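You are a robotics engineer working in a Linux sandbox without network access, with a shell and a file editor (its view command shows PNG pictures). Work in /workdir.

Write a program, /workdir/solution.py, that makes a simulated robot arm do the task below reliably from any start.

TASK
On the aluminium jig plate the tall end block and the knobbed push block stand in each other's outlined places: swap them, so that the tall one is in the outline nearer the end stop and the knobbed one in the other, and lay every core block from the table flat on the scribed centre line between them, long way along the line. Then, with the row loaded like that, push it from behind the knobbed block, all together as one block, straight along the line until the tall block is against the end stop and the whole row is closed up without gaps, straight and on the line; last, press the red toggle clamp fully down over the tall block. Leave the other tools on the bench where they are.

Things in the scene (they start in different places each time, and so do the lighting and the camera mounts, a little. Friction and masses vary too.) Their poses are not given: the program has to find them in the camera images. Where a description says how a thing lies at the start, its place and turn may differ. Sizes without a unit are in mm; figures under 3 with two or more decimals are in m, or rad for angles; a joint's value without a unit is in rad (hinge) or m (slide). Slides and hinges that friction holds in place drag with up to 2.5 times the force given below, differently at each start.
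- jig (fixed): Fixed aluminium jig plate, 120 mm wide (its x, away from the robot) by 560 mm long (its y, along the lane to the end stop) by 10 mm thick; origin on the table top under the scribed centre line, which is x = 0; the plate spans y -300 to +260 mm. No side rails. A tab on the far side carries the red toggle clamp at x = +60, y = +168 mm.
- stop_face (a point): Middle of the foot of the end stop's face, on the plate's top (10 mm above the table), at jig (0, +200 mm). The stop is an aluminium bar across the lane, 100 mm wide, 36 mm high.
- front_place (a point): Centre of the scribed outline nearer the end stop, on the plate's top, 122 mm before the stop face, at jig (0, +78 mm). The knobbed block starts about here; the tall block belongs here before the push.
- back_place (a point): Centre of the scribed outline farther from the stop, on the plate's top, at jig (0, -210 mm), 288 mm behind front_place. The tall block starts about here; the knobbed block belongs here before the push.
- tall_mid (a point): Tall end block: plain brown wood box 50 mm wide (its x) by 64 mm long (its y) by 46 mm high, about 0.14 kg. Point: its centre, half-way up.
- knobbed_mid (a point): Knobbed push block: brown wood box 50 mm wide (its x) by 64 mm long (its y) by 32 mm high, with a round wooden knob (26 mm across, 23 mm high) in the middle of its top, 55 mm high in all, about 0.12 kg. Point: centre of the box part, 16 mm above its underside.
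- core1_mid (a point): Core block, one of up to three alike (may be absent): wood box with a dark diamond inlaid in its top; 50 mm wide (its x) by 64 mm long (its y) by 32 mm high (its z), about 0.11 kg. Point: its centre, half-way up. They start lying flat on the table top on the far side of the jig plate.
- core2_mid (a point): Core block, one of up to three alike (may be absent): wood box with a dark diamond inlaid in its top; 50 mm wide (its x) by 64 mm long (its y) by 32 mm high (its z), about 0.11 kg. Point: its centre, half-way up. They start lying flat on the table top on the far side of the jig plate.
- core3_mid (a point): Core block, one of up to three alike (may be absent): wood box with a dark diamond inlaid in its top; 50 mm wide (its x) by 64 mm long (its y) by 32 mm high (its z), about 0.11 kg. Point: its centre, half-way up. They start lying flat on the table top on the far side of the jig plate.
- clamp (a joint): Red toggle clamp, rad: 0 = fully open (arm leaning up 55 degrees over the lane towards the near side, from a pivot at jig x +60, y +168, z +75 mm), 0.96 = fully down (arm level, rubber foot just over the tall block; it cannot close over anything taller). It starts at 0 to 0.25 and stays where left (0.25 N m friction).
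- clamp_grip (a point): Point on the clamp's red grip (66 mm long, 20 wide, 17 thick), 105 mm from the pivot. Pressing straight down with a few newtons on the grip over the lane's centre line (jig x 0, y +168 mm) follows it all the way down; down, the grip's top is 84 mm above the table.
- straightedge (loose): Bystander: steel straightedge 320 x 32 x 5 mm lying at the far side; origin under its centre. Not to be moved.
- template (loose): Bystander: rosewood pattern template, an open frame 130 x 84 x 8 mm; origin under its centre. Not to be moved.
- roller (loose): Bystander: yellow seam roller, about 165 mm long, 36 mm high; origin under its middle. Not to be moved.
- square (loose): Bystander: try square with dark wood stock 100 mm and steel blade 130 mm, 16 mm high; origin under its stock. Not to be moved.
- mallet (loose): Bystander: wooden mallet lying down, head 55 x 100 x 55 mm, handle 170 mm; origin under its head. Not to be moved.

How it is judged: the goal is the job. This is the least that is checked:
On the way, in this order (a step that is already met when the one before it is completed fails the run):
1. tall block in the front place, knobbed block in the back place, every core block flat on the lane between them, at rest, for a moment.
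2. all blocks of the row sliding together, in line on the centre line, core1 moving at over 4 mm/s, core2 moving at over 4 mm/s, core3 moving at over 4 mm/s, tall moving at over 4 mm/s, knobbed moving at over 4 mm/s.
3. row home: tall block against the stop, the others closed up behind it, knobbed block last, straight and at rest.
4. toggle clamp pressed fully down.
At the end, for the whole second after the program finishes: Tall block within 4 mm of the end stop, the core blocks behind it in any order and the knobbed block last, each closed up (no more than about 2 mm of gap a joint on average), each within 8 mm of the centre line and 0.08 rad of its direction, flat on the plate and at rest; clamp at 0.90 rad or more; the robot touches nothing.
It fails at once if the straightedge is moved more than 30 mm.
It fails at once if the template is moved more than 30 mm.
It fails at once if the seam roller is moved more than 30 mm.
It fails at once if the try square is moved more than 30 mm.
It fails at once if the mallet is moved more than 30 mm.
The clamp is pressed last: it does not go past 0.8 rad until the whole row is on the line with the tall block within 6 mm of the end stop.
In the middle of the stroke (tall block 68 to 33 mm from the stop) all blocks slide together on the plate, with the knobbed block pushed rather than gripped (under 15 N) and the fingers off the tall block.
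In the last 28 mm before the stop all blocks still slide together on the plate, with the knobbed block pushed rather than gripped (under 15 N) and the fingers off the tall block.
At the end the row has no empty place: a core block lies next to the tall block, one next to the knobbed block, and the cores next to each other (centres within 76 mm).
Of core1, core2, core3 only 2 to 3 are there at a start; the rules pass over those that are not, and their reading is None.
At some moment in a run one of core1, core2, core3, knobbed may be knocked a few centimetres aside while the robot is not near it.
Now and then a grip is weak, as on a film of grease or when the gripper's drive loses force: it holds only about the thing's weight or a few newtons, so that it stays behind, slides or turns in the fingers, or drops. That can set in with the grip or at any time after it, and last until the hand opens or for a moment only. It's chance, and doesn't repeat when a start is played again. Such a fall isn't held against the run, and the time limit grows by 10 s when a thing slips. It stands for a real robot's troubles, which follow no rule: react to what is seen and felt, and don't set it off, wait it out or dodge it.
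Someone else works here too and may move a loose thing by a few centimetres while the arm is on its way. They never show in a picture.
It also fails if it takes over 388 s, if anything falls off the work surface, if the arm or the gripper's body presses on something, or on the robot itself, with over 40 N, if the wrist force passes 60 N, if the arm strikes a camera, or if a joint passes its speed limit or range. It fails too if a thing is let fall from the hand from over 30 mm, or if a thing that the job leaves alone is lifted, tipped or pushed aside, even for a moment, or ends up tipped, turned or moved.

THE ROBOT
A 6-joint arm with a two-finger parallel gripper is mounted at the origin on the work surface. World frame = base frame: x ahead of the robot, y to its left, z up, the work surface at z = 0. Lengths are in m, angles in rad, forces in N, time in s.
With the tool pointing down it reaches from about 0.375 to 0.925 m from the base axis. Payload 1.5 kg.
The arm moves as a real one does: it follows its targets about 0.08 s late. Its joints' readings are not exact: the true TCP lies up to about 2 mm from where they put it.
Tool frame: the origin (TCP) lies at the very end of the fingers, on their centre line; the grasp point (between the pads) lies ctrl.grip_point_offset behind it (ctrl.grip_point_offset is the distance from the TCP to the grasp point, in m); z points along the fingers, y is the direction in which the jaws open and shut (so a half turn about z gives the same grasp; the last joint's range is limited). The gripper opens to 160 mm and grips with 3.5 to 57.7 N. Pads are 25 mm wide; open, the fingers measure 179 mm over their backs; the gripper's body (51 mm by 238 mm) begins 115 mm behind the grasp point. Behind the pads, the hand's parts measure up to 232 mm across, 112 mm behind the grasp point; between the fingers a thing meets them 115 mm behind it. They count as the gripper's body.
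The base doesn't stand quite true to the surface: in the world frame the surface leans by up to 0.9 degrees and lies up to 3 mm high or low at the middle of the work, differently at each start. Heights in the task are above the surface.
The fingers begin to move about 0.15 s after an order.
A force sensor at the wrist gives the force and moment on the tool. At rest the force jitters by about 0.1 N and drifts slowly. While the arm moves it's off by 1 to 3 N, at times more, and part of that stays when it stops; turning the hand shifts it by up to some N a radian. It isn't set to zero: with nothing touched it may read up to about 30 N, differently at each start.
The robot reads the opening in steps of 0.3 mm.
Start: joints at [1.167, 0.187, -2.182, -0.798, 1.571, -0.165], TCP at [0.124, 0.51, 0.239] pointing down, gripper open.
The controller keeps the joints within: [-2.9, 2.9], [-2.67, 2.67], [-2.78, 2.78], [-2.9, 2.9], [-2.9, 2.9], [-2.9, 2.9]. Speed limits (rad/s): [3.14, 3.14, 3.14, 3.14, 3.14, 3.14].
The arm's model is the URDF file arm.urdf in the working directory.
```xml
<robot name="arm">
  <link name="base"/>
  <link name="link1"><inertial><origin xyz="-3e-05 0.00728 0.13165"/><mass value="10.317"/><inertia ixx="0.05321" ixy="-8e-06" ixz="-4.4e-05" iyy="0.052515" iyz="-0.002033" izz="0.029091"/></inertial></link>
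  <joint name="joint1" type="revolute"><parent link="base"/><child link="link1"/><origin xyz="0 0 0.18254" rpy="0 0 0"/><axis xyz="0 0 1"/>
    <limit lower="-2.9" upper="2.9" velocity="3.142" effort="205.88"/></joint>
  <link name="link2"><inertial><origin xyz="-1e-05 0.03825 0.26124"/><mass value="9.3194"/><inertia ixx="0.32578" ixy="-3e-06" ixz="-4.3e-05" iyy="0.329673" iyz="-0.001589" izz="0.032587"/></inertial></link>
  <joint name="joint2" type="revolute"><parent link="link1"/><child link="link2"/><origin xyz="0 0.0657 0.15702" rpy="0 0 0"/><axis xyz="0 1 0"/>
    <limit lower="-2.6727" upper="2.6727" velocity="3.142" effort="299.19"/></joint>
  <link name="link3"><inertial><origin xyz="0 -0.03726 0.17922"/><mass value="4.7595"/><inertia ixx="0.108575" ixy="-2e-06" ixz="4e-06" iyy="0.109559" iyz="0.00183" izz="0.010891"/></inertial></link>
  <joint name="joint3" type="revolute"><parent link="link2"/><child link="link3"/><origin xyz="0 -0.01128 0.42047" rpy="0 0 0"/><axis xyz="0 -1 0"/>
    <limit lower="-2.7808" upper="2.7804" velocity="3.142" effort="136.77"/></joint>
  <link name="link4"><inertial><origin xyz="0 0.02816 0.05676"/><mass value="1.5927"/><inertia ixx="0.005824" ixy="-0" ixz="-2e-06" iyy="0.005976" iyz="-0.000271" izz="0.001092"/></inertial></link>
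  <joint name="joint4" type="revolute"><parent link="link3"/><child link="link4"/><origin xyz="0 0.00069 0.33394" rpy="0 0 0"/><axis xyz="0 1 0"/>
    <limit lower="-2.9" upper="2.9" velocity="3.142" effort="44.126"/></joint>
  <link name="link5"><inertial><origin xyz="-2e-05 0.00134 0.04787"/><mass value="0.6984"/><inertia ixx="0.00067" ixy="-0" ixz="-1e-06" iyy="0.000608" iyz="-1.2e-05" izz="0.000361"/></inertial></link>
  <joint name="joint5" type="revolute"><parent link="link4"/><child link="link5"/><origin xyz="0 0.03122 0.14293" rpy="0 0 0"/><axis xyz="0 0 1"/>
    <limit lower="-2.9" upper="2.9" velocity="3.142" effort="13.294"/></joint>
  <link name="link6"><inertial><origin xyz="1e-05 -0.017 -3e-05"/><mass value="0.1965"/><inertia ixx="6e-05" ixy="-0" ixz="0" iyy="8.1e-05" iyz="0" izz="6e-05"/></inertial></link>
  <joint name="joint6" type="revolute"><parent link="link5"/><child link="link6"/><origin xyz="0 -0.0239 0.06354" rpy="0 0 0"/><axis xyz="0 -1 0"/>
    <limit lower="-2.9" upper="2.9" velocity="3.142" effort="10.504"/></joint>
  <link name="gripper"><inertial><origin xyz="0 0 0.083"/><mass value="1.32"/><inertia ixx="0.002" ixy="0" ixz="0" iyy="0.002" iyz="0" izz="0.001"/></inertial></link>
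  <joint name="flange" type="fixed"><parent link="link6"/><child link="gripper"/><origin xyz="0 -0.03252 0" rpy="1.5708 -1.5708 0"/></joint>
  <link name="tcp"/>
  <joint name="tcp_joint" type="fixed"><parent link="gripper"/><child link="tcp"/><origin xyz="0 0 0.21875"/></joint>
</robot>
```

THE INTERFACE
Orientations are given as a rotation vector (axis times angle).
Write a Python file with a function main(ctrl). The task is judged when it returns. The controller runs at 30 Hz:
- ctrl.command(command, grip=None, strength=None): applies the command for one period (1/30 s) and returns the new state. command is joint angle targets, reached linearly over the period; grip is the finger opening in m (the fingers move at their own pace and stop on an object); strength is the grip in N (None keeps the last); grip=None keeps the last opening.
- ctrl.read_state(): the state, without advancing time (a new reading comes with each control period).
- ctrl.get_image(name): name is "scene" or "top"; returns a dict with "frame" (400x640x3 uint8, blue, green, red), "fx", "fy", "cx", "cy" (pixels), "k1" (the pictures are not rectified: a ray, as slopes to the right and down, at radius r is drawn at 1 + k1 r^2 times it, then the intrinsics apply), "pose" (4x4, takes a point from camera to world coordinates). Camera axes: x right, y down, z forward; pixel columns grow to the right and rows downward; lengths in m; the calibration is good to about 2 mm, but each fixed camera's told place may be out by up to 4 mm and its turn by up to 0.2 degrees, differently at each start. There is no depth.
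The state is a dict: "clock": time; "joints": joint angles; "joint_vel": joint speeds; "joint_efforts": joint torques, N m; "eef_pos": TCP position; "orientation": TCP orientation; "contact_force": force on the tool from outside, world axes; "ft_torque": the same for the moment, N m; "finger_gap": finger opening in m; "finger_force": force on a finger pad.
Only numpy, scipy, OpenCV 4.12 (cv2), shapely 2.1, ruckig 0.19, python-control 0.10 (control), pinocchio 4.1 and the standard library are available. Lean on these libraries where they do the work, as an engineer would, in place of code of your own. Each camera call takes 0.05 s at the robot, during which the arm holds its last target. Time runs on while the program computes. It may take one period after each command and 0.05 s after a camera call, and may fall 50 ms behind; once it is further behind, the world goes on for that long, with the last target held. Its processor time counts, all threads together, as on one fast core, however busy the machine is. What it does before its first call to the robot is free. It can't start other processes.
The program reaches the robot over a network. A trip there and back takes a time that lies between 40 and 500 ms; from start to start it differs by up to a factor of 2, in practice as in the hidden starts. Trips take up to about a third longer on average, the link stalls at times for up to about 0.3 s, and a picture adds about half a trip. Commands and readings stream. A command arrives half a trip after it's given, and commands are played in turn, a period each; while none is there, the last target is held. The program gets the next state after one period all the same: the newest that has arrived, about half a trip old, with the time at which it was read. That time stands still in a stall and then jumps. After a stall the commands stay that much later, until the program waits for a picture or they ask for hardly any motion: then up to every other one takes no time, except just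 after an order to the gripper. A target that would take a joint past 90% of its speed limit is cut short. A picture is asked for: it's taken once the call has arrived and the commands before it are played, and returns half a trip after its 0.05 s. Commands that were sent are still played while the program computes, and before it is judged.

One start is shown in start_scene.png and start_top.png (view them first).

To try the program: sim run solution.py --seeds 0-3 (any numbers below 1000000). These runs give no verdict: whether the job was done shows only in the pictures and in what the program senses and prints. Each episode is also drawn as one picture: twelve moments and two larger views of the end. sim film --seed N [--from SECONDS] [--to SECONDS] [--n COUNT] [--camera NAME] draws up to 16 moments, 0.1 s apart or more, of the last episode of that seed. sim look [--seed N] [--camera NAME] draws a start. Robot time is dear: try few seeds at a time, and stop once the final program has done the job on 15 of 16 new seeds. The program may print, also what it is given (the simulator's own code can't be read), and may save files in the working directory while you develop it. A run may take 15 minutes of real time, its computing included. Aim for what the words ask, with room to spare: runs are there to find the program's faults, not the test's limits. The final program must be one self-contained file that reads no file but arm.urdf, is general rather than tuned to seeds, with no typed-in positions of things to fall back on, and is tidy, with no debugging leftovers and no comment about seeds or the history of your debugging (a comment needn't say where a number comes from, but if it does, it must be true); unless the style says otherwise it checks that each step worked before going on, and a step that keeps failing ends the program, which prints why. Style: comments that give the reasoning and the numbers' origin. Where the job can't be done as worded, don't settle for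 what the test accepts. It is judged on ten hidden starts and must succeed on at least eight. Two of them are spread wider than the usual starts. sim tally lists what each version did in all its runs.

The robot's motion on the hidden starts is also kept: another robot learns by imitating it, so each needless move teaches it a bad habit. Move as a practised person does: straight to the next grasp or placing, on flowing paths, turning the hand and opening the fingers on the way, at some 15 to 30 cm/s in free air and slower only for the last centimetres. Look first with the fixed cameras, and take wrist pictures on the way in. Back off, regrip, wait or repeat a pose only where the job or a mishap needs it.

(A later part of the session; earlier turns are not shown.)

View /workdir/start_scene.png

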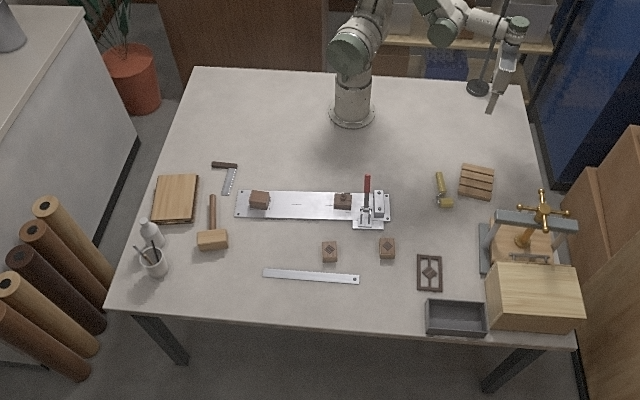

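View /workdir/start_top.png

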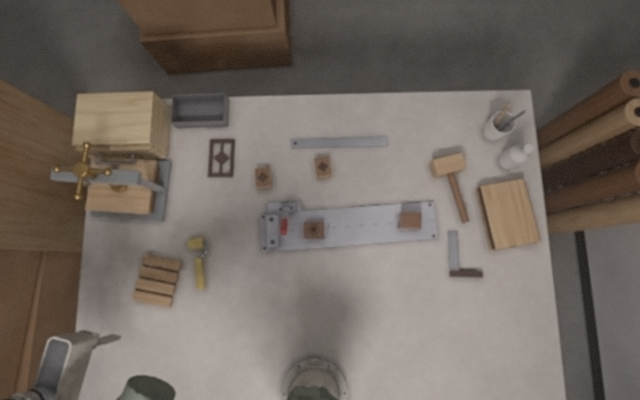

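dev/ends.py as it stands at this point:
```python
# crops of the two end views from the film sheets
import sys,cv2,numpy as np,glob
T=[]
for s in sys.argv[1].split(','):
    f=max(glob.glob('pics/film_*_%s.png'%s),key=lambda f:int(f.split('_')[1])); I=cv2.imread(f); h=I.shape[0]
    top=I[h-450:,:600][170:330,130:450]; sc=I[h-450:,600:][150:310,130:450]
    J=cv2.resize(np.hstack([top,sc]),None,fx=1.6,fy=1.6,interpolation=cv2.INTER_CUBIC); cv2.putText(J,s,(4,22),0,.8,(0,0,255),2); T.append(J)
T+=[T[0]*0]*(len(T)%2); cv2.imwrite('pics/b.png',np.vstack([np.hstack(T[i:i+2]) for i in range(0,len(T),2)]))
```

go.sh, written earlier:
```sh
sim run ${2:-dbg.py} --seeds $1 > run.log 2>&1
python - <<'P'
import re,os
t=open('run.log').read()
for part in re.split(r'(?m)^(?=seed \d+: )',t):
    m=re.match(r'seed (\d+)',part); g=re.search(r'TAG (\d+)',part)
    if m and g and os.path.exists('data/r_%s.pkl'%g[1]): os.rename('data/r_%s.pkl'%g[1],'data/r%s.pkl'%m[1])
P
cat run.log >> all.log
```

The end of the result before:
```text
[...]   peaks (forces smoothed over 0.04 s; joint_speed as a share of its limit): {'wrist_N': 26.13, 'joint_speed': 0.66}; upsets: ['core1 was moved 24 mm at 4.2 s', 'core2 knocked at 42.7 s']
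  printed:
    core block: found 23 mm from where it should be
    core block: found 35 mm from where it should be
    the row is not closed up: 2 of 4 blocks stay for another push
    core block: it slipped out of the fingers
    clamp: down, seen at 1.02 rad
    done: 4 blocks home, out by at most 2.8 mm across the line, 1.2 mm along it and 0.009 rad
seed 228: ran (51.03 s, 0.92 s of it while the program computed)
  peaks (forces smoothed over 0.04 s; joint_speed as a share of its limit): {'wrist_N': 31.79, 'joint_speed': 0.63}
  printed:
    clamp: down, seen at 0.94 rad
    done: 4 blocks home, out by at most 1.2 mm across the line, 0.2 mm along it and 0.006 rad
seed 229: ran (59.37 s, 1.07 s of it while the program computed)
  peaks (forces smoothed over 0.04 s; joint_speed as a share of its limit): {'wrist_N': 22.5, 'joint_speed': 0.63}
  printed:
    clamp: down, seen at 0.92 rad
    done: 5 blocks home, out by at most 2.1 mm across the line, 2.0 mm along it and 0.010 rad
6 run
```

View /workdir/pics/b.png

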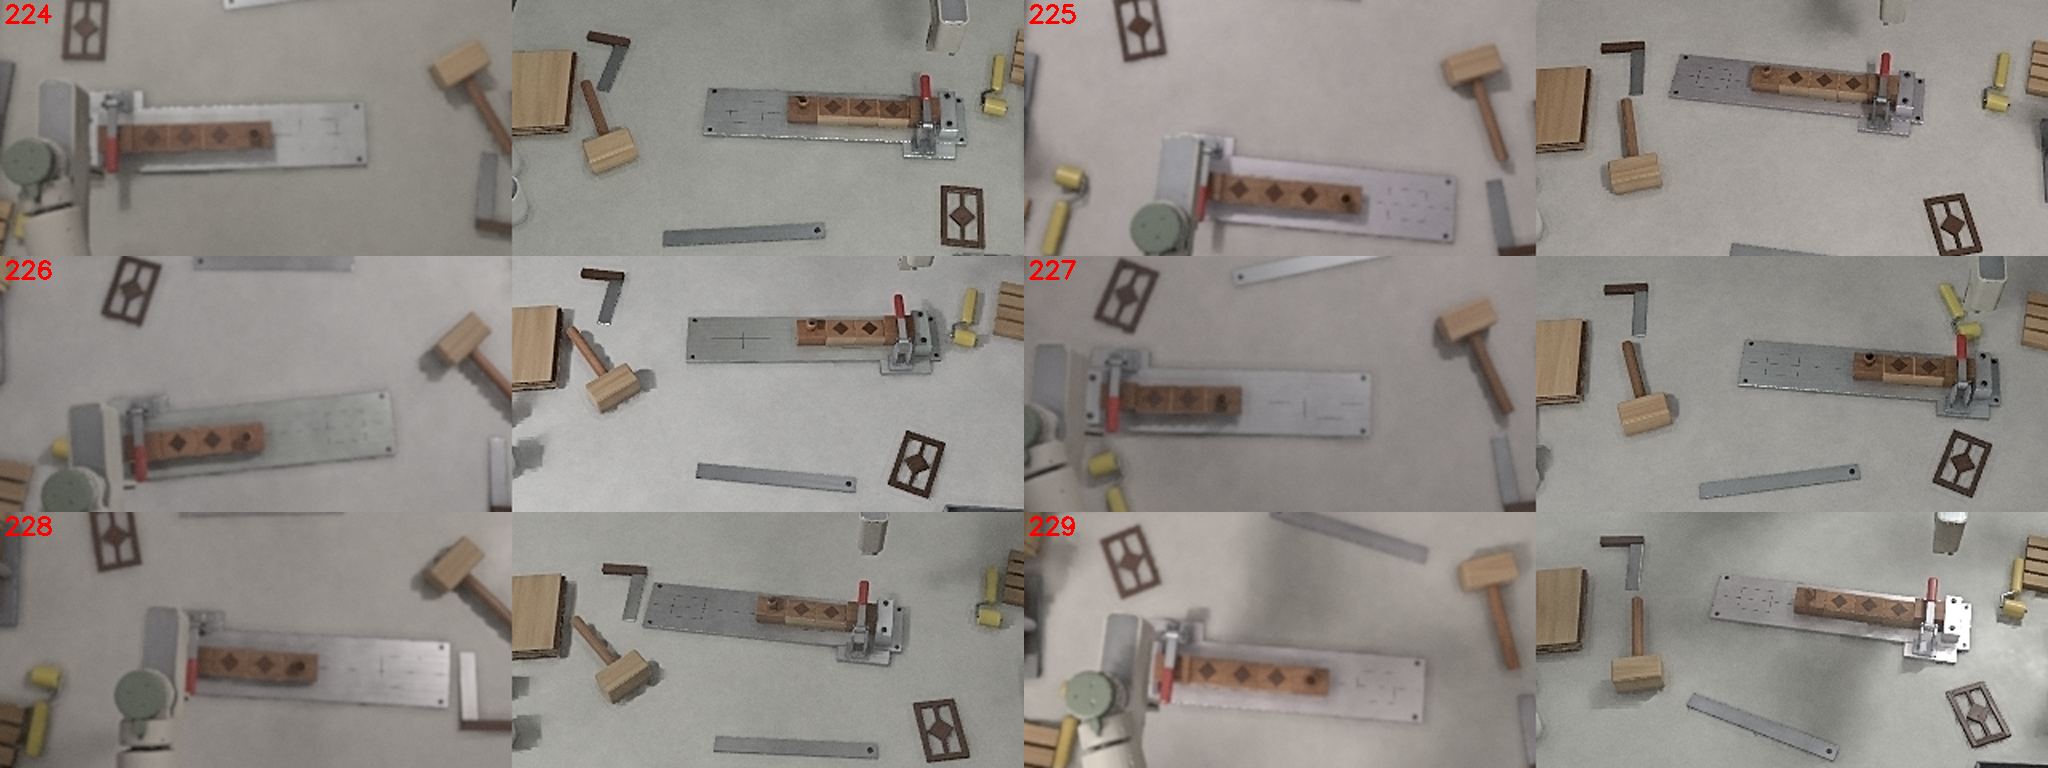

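```bash
cd /workdir && sim run solution.py --seeds 230-234 2>&1 | tee -a final.log | cut -c1-260 | grep -v drawn; python dev/ends.py 230,231,232,233,234
```

View /workdir/pics/b.png

```text
seed 230: ran (56.93 s, 0.95 s of it while the program computed)
  peaks (forces smoothed over 0.04 s; joint_speed as a share of its limit): {'wrist_N': 34.86, 'joint_speed': 0.67}
  printed:
    clamp: down, seen at 0.96 rad
    done: 5 blocks home, out by at most 1.0 mm across the line, 1.3 mm along it and 0.003 rad
seed 231: ran (70.74 s, 1.28 s of it while the program computed)
  peaks (forces smoothed over 0.04 s; joint_speed as a share of its limit): {'wrist_N': 30.19, 'joint_speed': 0.5}; upsets: ['core2 was moved 26 mm at 3.7 s', 'core3 knocked at 43.6 s']
  printed:
    core block: found 28 mm from where it should be
    core block: found 17 mm from where it should be
    the row is not closed up: 2 of 4 blocks stay for another push
    clamp: down, seen at 0.96 rad
    done: 4 blocks home, out by at most 1.2 mm across the line, 0.6 mm along it and 0.012 rad
seed 232: ran (70.7 s, 0.96 s of it while the program computed)
  peaks (forces smoothed over 0.04 s; joint_speed as a share of its limit): {'wrist_N': 31.24, 'joint_speed': 0.69}; upsets: ['core1 knocked at 50.4 s']
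  printed:
    core block: found 19 mm from where it should be
    clamp: down, seen at 0.96 rad
    the row is not closed up: 2 of 4 blocks stay for another push
    done: 4 blocks home, out by at most 1.5 mm across the line, 0.3 mm along it and 0.009 rad
seed 233: ran (84.09 s, 1.34 s of it while the program computed)
  peaks (forces smoothed over 0.04 s; joint_speed as a share of its limit): {'wrist_N': 31.74, 'joint_speed': 0.59}; upsets: ['core3 knocked at 56.1 s']
  printed:
    knobbed block: it slipped out of the fingers
    tall block: it slipped out of the fingers
    core block: found 43 mm from where it should be
    the row is not closed up: 2 of 4 blocks stay for another push
    clamp: down, seen at 0.96 rad
    done: 4 blocks home, out by at most 0.6 mm across the line, 1.5 mm along it and 0.008 rad
seed 234: ran (73.43 s, 1.63 s of it while the program computed)
  peaks (forces smoothed over 0.04 s; joint_speed as a share of its limit): {'wrist_N': 30.16, 'joint_speed': 0.64}; upsets: ['core1 was moved 15 mm at 12.2 s', 'core3 knocked at 39.1 s']
  printed:
    core block: found 15 mm from where it should be
    core block: found 48 mm from where it should be
    clamp: down, seen at 0.88 rad
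    done: 5 blocks home, out by at most 2.6 mm across the line, 1.0 mm along it and 0.006 rad
5 run
```

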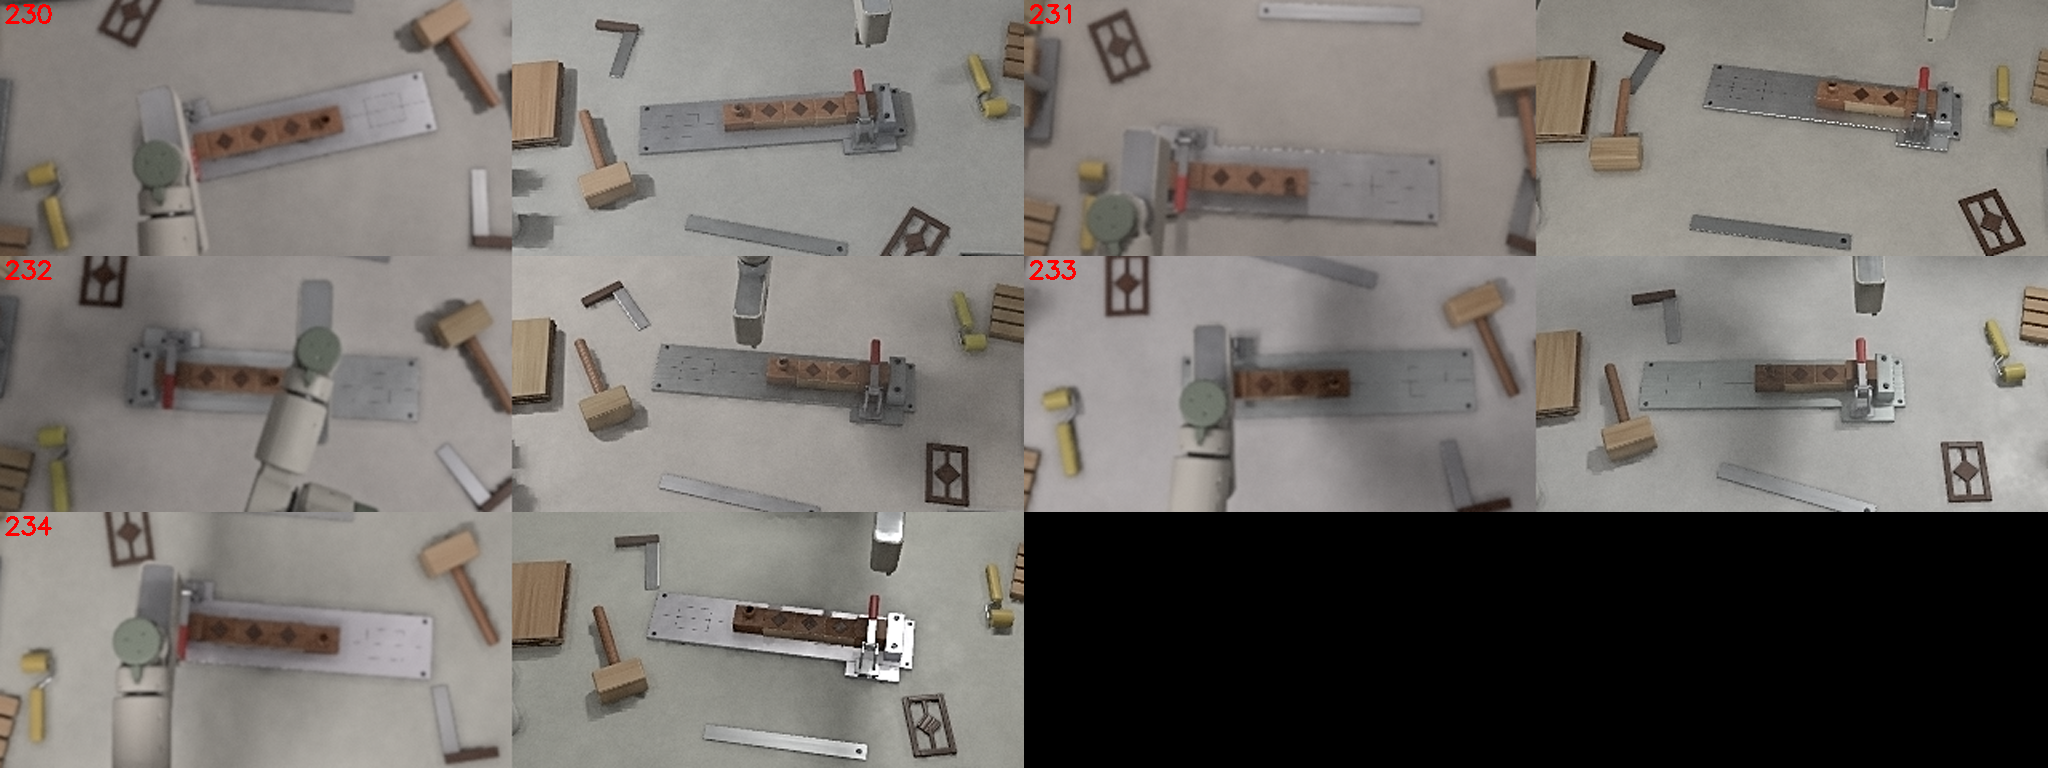

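```bash
cd /workdir && sim film --seed 232 --from 48.2 --to 53.7 --n 12 --camera scene; sim run solution.py --seeds 235-239 2>&1 | tee -a final.log | cut -c1-260 | grep -v drawn; python dev/ends.py 235,236,237,238,239; ls -t pics | grep part | head -1
```

View /workdir/pics/b.png

```text
picture: /workdir/pics/part_3_232.png
seed 235: ran (62.66 s, 0.77 s of it while the program computed)
  peaks (forces smoothed over 0.04 s; joint_speed as a share of its limit): {'wrist_N': 31.93, 'joint_speed': 0.63}; upsets: ['core1 was moved 34 mm at 3.9 s']
  printed:
    core block: found 37 mm from where it should be
    the row is not closed up: 3 of 4 blocks stay for another push
    clamp: down, seen at 0.94 rad
    done: 4 blocks home, out by at most 1.2 mm across the line, 1.7 mm along it and 0.021 rad
seed 236: ran (84.36 s, 1.42 s of it while the program computed)
  peaks (forces smoothed over 0.04 s; joint_speed as a share of its limit): {'wrist_N': 29.29, 'joint_speed': 0.62}; upsets: ['core1 knocked at 11.7 s']
  printed:
    core block: found 72 mm from where it should be
    core block: found 14 mm from where it should be
    core block: it slipped out of the fingers
    clamp: down, seen at 0.94 rad
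    done: 5 blocks home, out by at most 2.4 mm across the line, 1.8 mm along it and 0.008 rad
seed 237: ran (55.24 s, 0.99 s of it while the program computed)
  peaks (forces smoothed over 0.04 s; joint_speed as a share of its limit): {'wrist_N': 31.74, 'joint_speed': 0.65}; upsets: ['core2 was moved 26 mm at 5.9 s']
  printed:
    core block: found 27 mm from where it should be
    clamp: down, seen at 0.94 rad
    done: 4 blocks home, out by at most 0.7 mm across the line, 1.1 mm along it and 0.013 rad
seed 238: ran (52.75 s, 0.66 s of it while the program computed)
  peaks (forces smoothed over 0.04 s; joint_speed as a share of its limit): {'wrist_N': 31.62, 'joint_speed': 0.64}
  printed:
    clamp: down, seen at 0.94 rad
    done: 4 blocks home, out by at most 1.7 mm across the line, 0.6 mm along it and 0.012 rad
seed 239: ran (53.54 s, 0.86 s of it while the program computed)
  peaks (forces smoothed over 0.04 s; joint_speed as a share of its limit): {'wrist_N': 29.83, 'joint_speed': 0.6}; upsets: ['core1 was moved 24 mm at 4.5 s']
  printed:
    core block: found 25 mm from where it should be
    clamp: down, seen at 0.96 rad
    done: 4 blocks home, out by at most 2.8 mm across the line, 1.4 mm along it and 0.004 rad
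5 run
part_3_232.png
```

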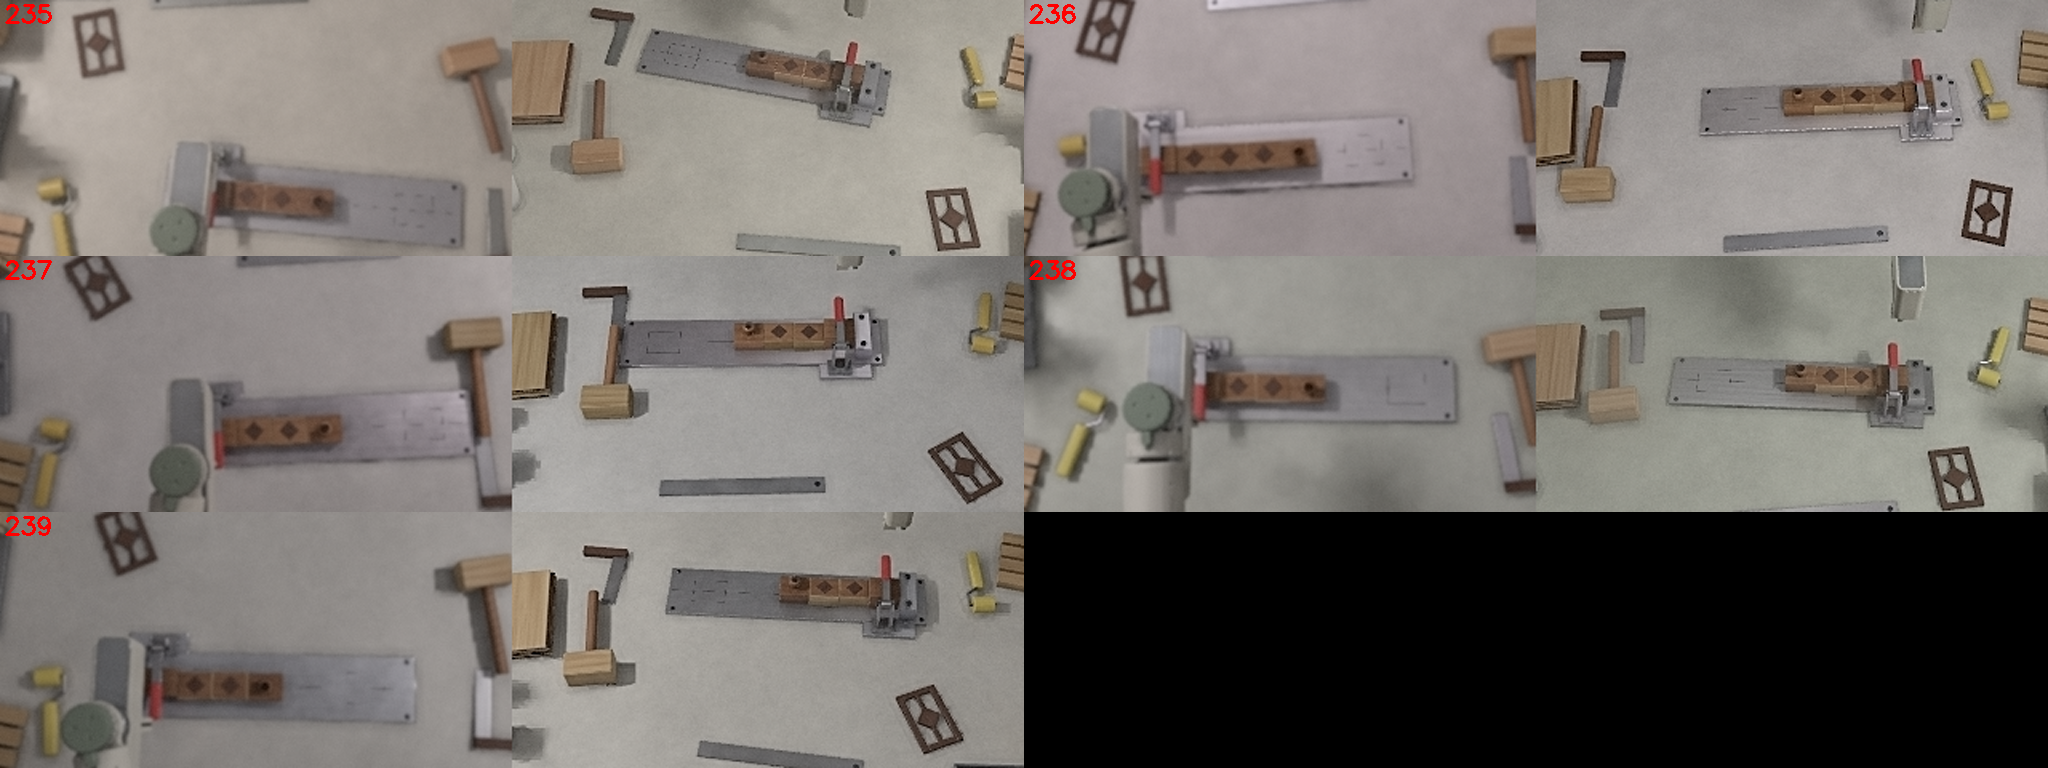

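View /workdir/pics/part_3_232.png

```bash
cd /workdir && sim film --seed 235 --from 37 --to 48 --n 12 --camera scene; python -c "
import cv2,glob,os
f=max(glob.glob('pics/part_*_235.png'),key=os.path.getmtime); print(f,cv2.imread(f).shape)"
```

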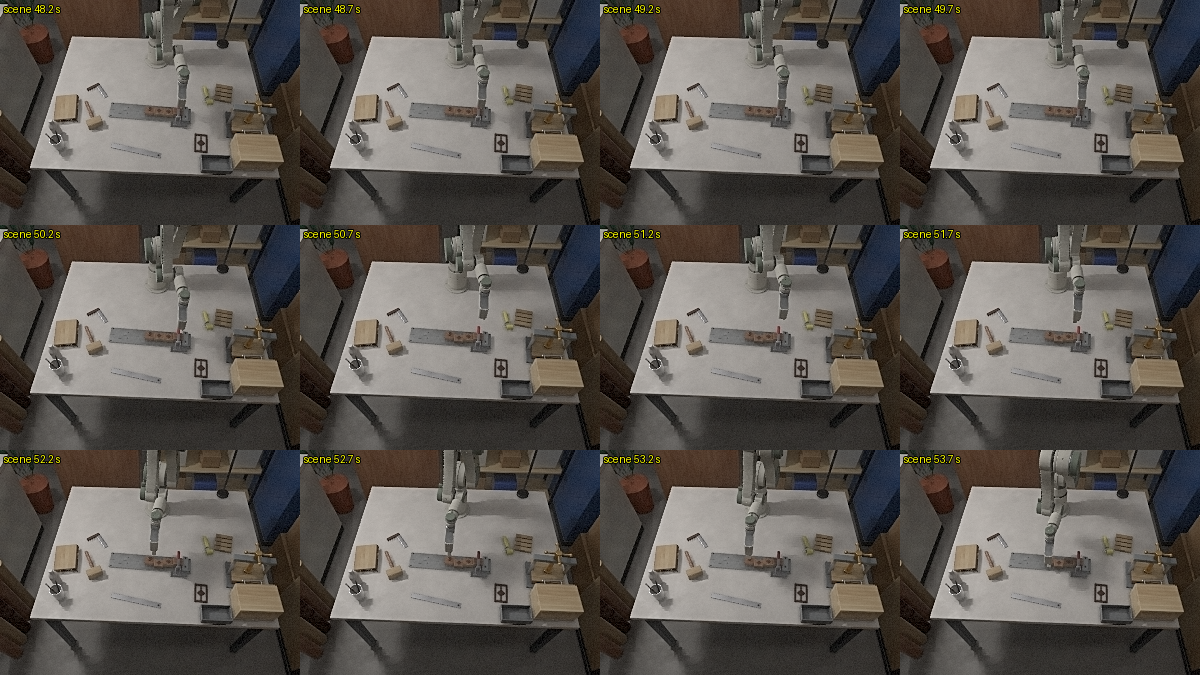

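```text
picture: /workdir/pics/part_4_235.png
pics/part_4_235.png (675, 1200, 3)
```

```bash
cd /workdir && python - <<'P'
import cv2,numpy as np
I=cv2.imread('pics/part_4_235.png')
T=[I[r*225:(r+1)*225,c*300:(c+1)*300][70:135,95:205] for r in range(3) for c in range(4)]
cv2.imwrite('pics/a.png',cv2.resize(np.vstack([np.hstack(T[i:i+4]) for i in (0,4,8)]),None,fx=4,fy=4,interpolation=cv2.INTER_CUBIC))
P
```

View /workdir/pics/a.png

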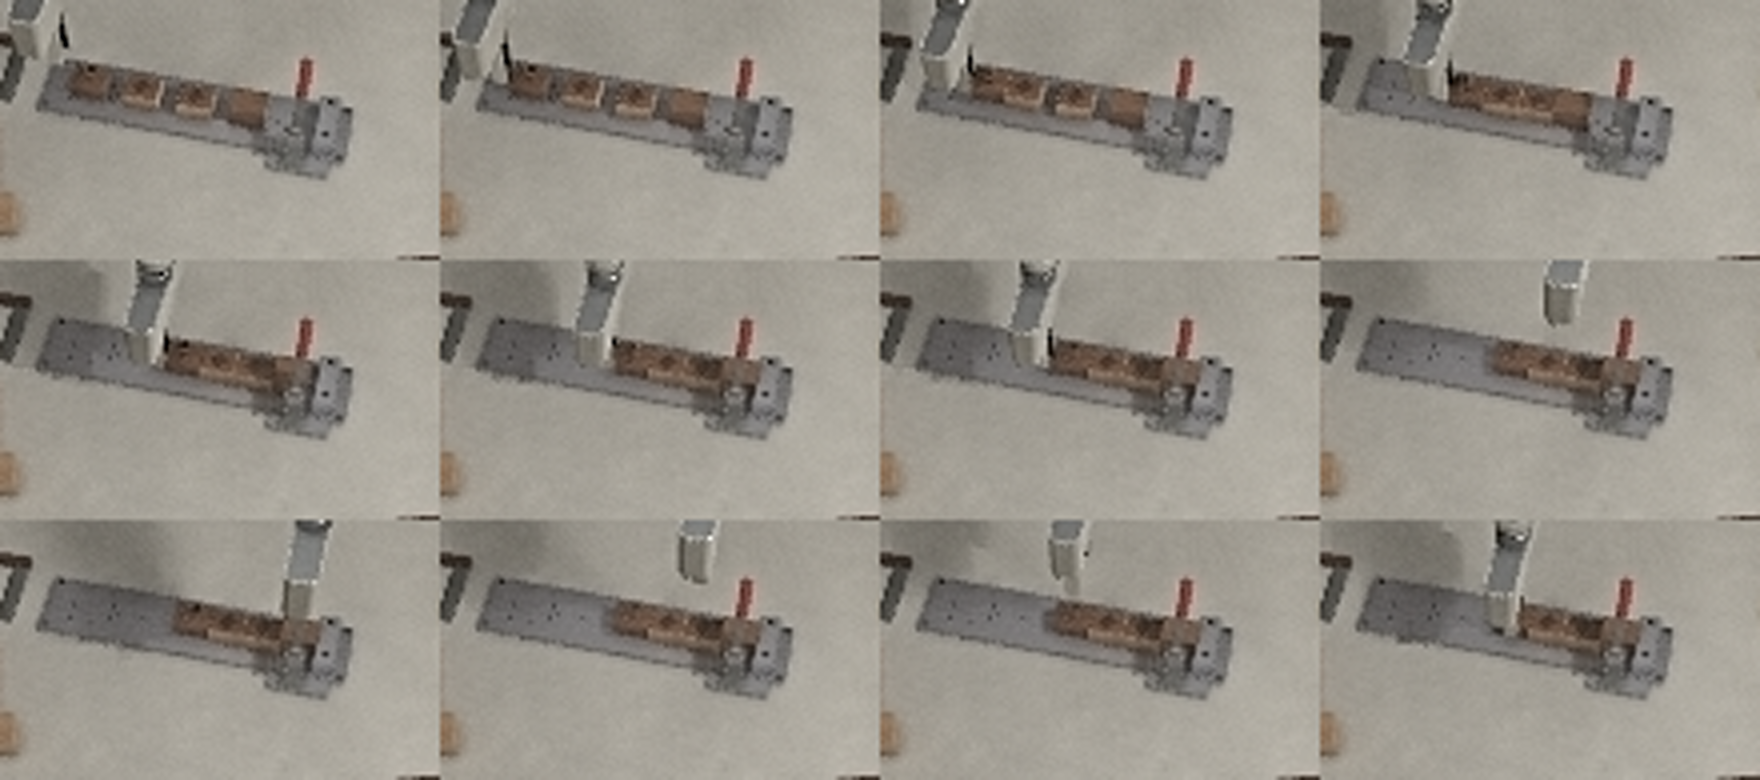

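```bash
cd /workdir && md5sum solution.py; grep -nEi "debug|seed|open\(|pickle|imwrite|imread" solution.py; mv dbg.py provoke.py grab.py exp1.py go.sh *.log dev/ 2>/dev/null; ls; sim tally | cut -c1-230; echo; grep -c "knocked" dev/final.log; grep -o "was moved" dev/final.log | wc -l; grep -c slipped dev/final.log; grep -o "ran ([0-9.]*" dev/final.log | cut -c6- | sort -n | sed -n '1p;$p'
```

```text
92ea688df31aaefc7577be56ca7b1c17  solution.py
1348:    def reopen(self):
1406:                self.reopen()
arm.urdf
crop.py
data
dev
pics
r.txt
solution.py
start_scene.png
start_top.png
versions 1-1: 2 runs
version 2, grab.py: 100 runs, on seeds 0-99; peak wrist force 0 N, highest fall 0 mm, largest shift of a thing to be left alone 0 mm
version 3, exp1.py: 1 runs, on seeds 0; peak wrist force 44 N, highest fall 0 mm, largest shift of a thing to be left alone 0 mm
version 4, dbg.py: 40 runs, on seeds 0-9,11,16,18,24-29,31,51-52,66,75,80-81,99-106; peak wrist force 46 N, highest fall 5 mm, largest shift of a thing to be left alone 0 mm
version 5, provoke.py: 1 runs, on seeds 107; peak wrist force 35 N, highest fall 0 mm, largest shift of a thing to be left alone 0 mm
version 6, solution.py: 4 runs, on seeds 200-203; peak wrist force 38 N, highest fall 0 mm, largest shift of a thing to be left alone 0 mm
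version 7, dbg.py: 5 runs, on seeds 203,206,216,223; peak wrist force 31 N, highest fall 0 mm, largest shift of a thing to be left alone 0 mm
version 8, solution.py: 5 runs, on seeds 203-207; peak wrist force 35 N, highest fall 0 mm, largest shift of a thing to be left alone 0 mm
version 9, solution.py: 5 runs, on seeds 206,208-211; peak wrist force 35 N, highest fall 0 mm, largest shift of a thing to be left alone 0 mm
version 10, solution.py: 6 runs, on seeds 212-217; peak wrist force 33 N, highest fall 0 mm, largest shift of a thing to be left alone 2 mm
version 11, solution.py: 6 runs, on seeds 218-223; peak wrist force 35 N, highest fall 0 mm, largest shift of a thing to be left alone 0 mm
version 12, provoke.py: 2 runs, on seeds 209,223; peak wrist force 31 N, highest fall 0 mm, largest shift of a thing to be left alone 0 mm
version 13, solution.py as it stands: 16 runs, on seeds 224-239; peak wrist force 35 N, highest fall 2 mm, largest shift of a thing to be left alone 0 mm

9
8
4
51.03
84.36
```

```bash
cd /workdir && mv crop.py r.txt dev/; python - <<'P'
import cv2,numpy as np,glob
R=[]
for s in range(212,218):
    I=cv2.imread(glob.glob('pics/film_*_%d.png'%s)[0] if s!=216 else sorted(glob.glob('pics/film_*_216.png'))[0])
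    T=[I[r*225:(r+1)*225,c*300:(c+1)*300][65:160,70:230] for r,c in ((0,0),(0,2),(1,0),(1,2),(2,0),(2,3))]
    J=cv2.resize(np.hstack(T),None,fx=2.1,fy=2.1,interpolation=cv2.INTER_CUBIC); cv2.putText(J,str(s),(4,20),0,.7,(0,0,255),2); R.append(J)
cv2.imwrite('pics/a.png',np.vstack(R))
P
```

View /workdir/pics/a.png

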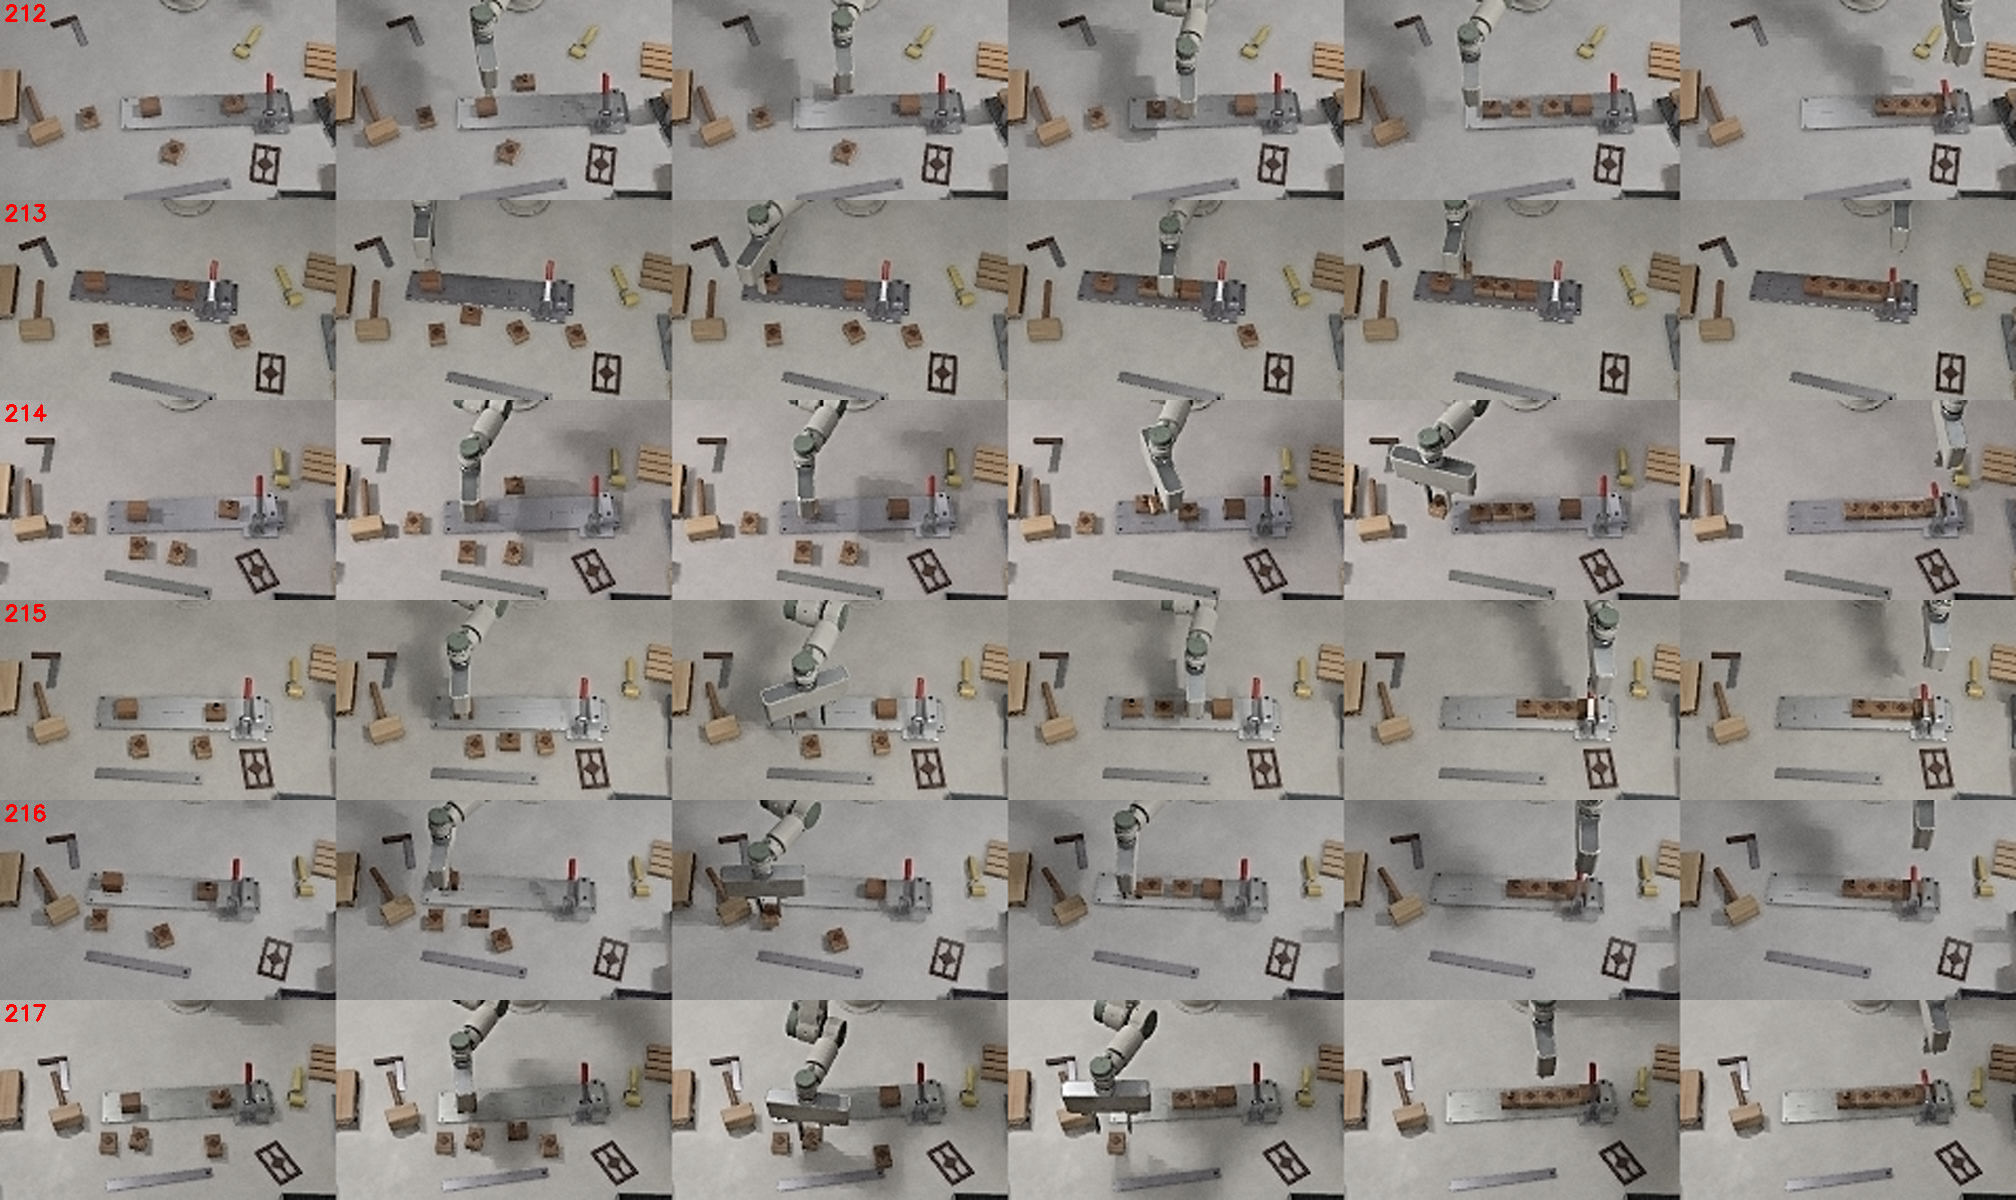

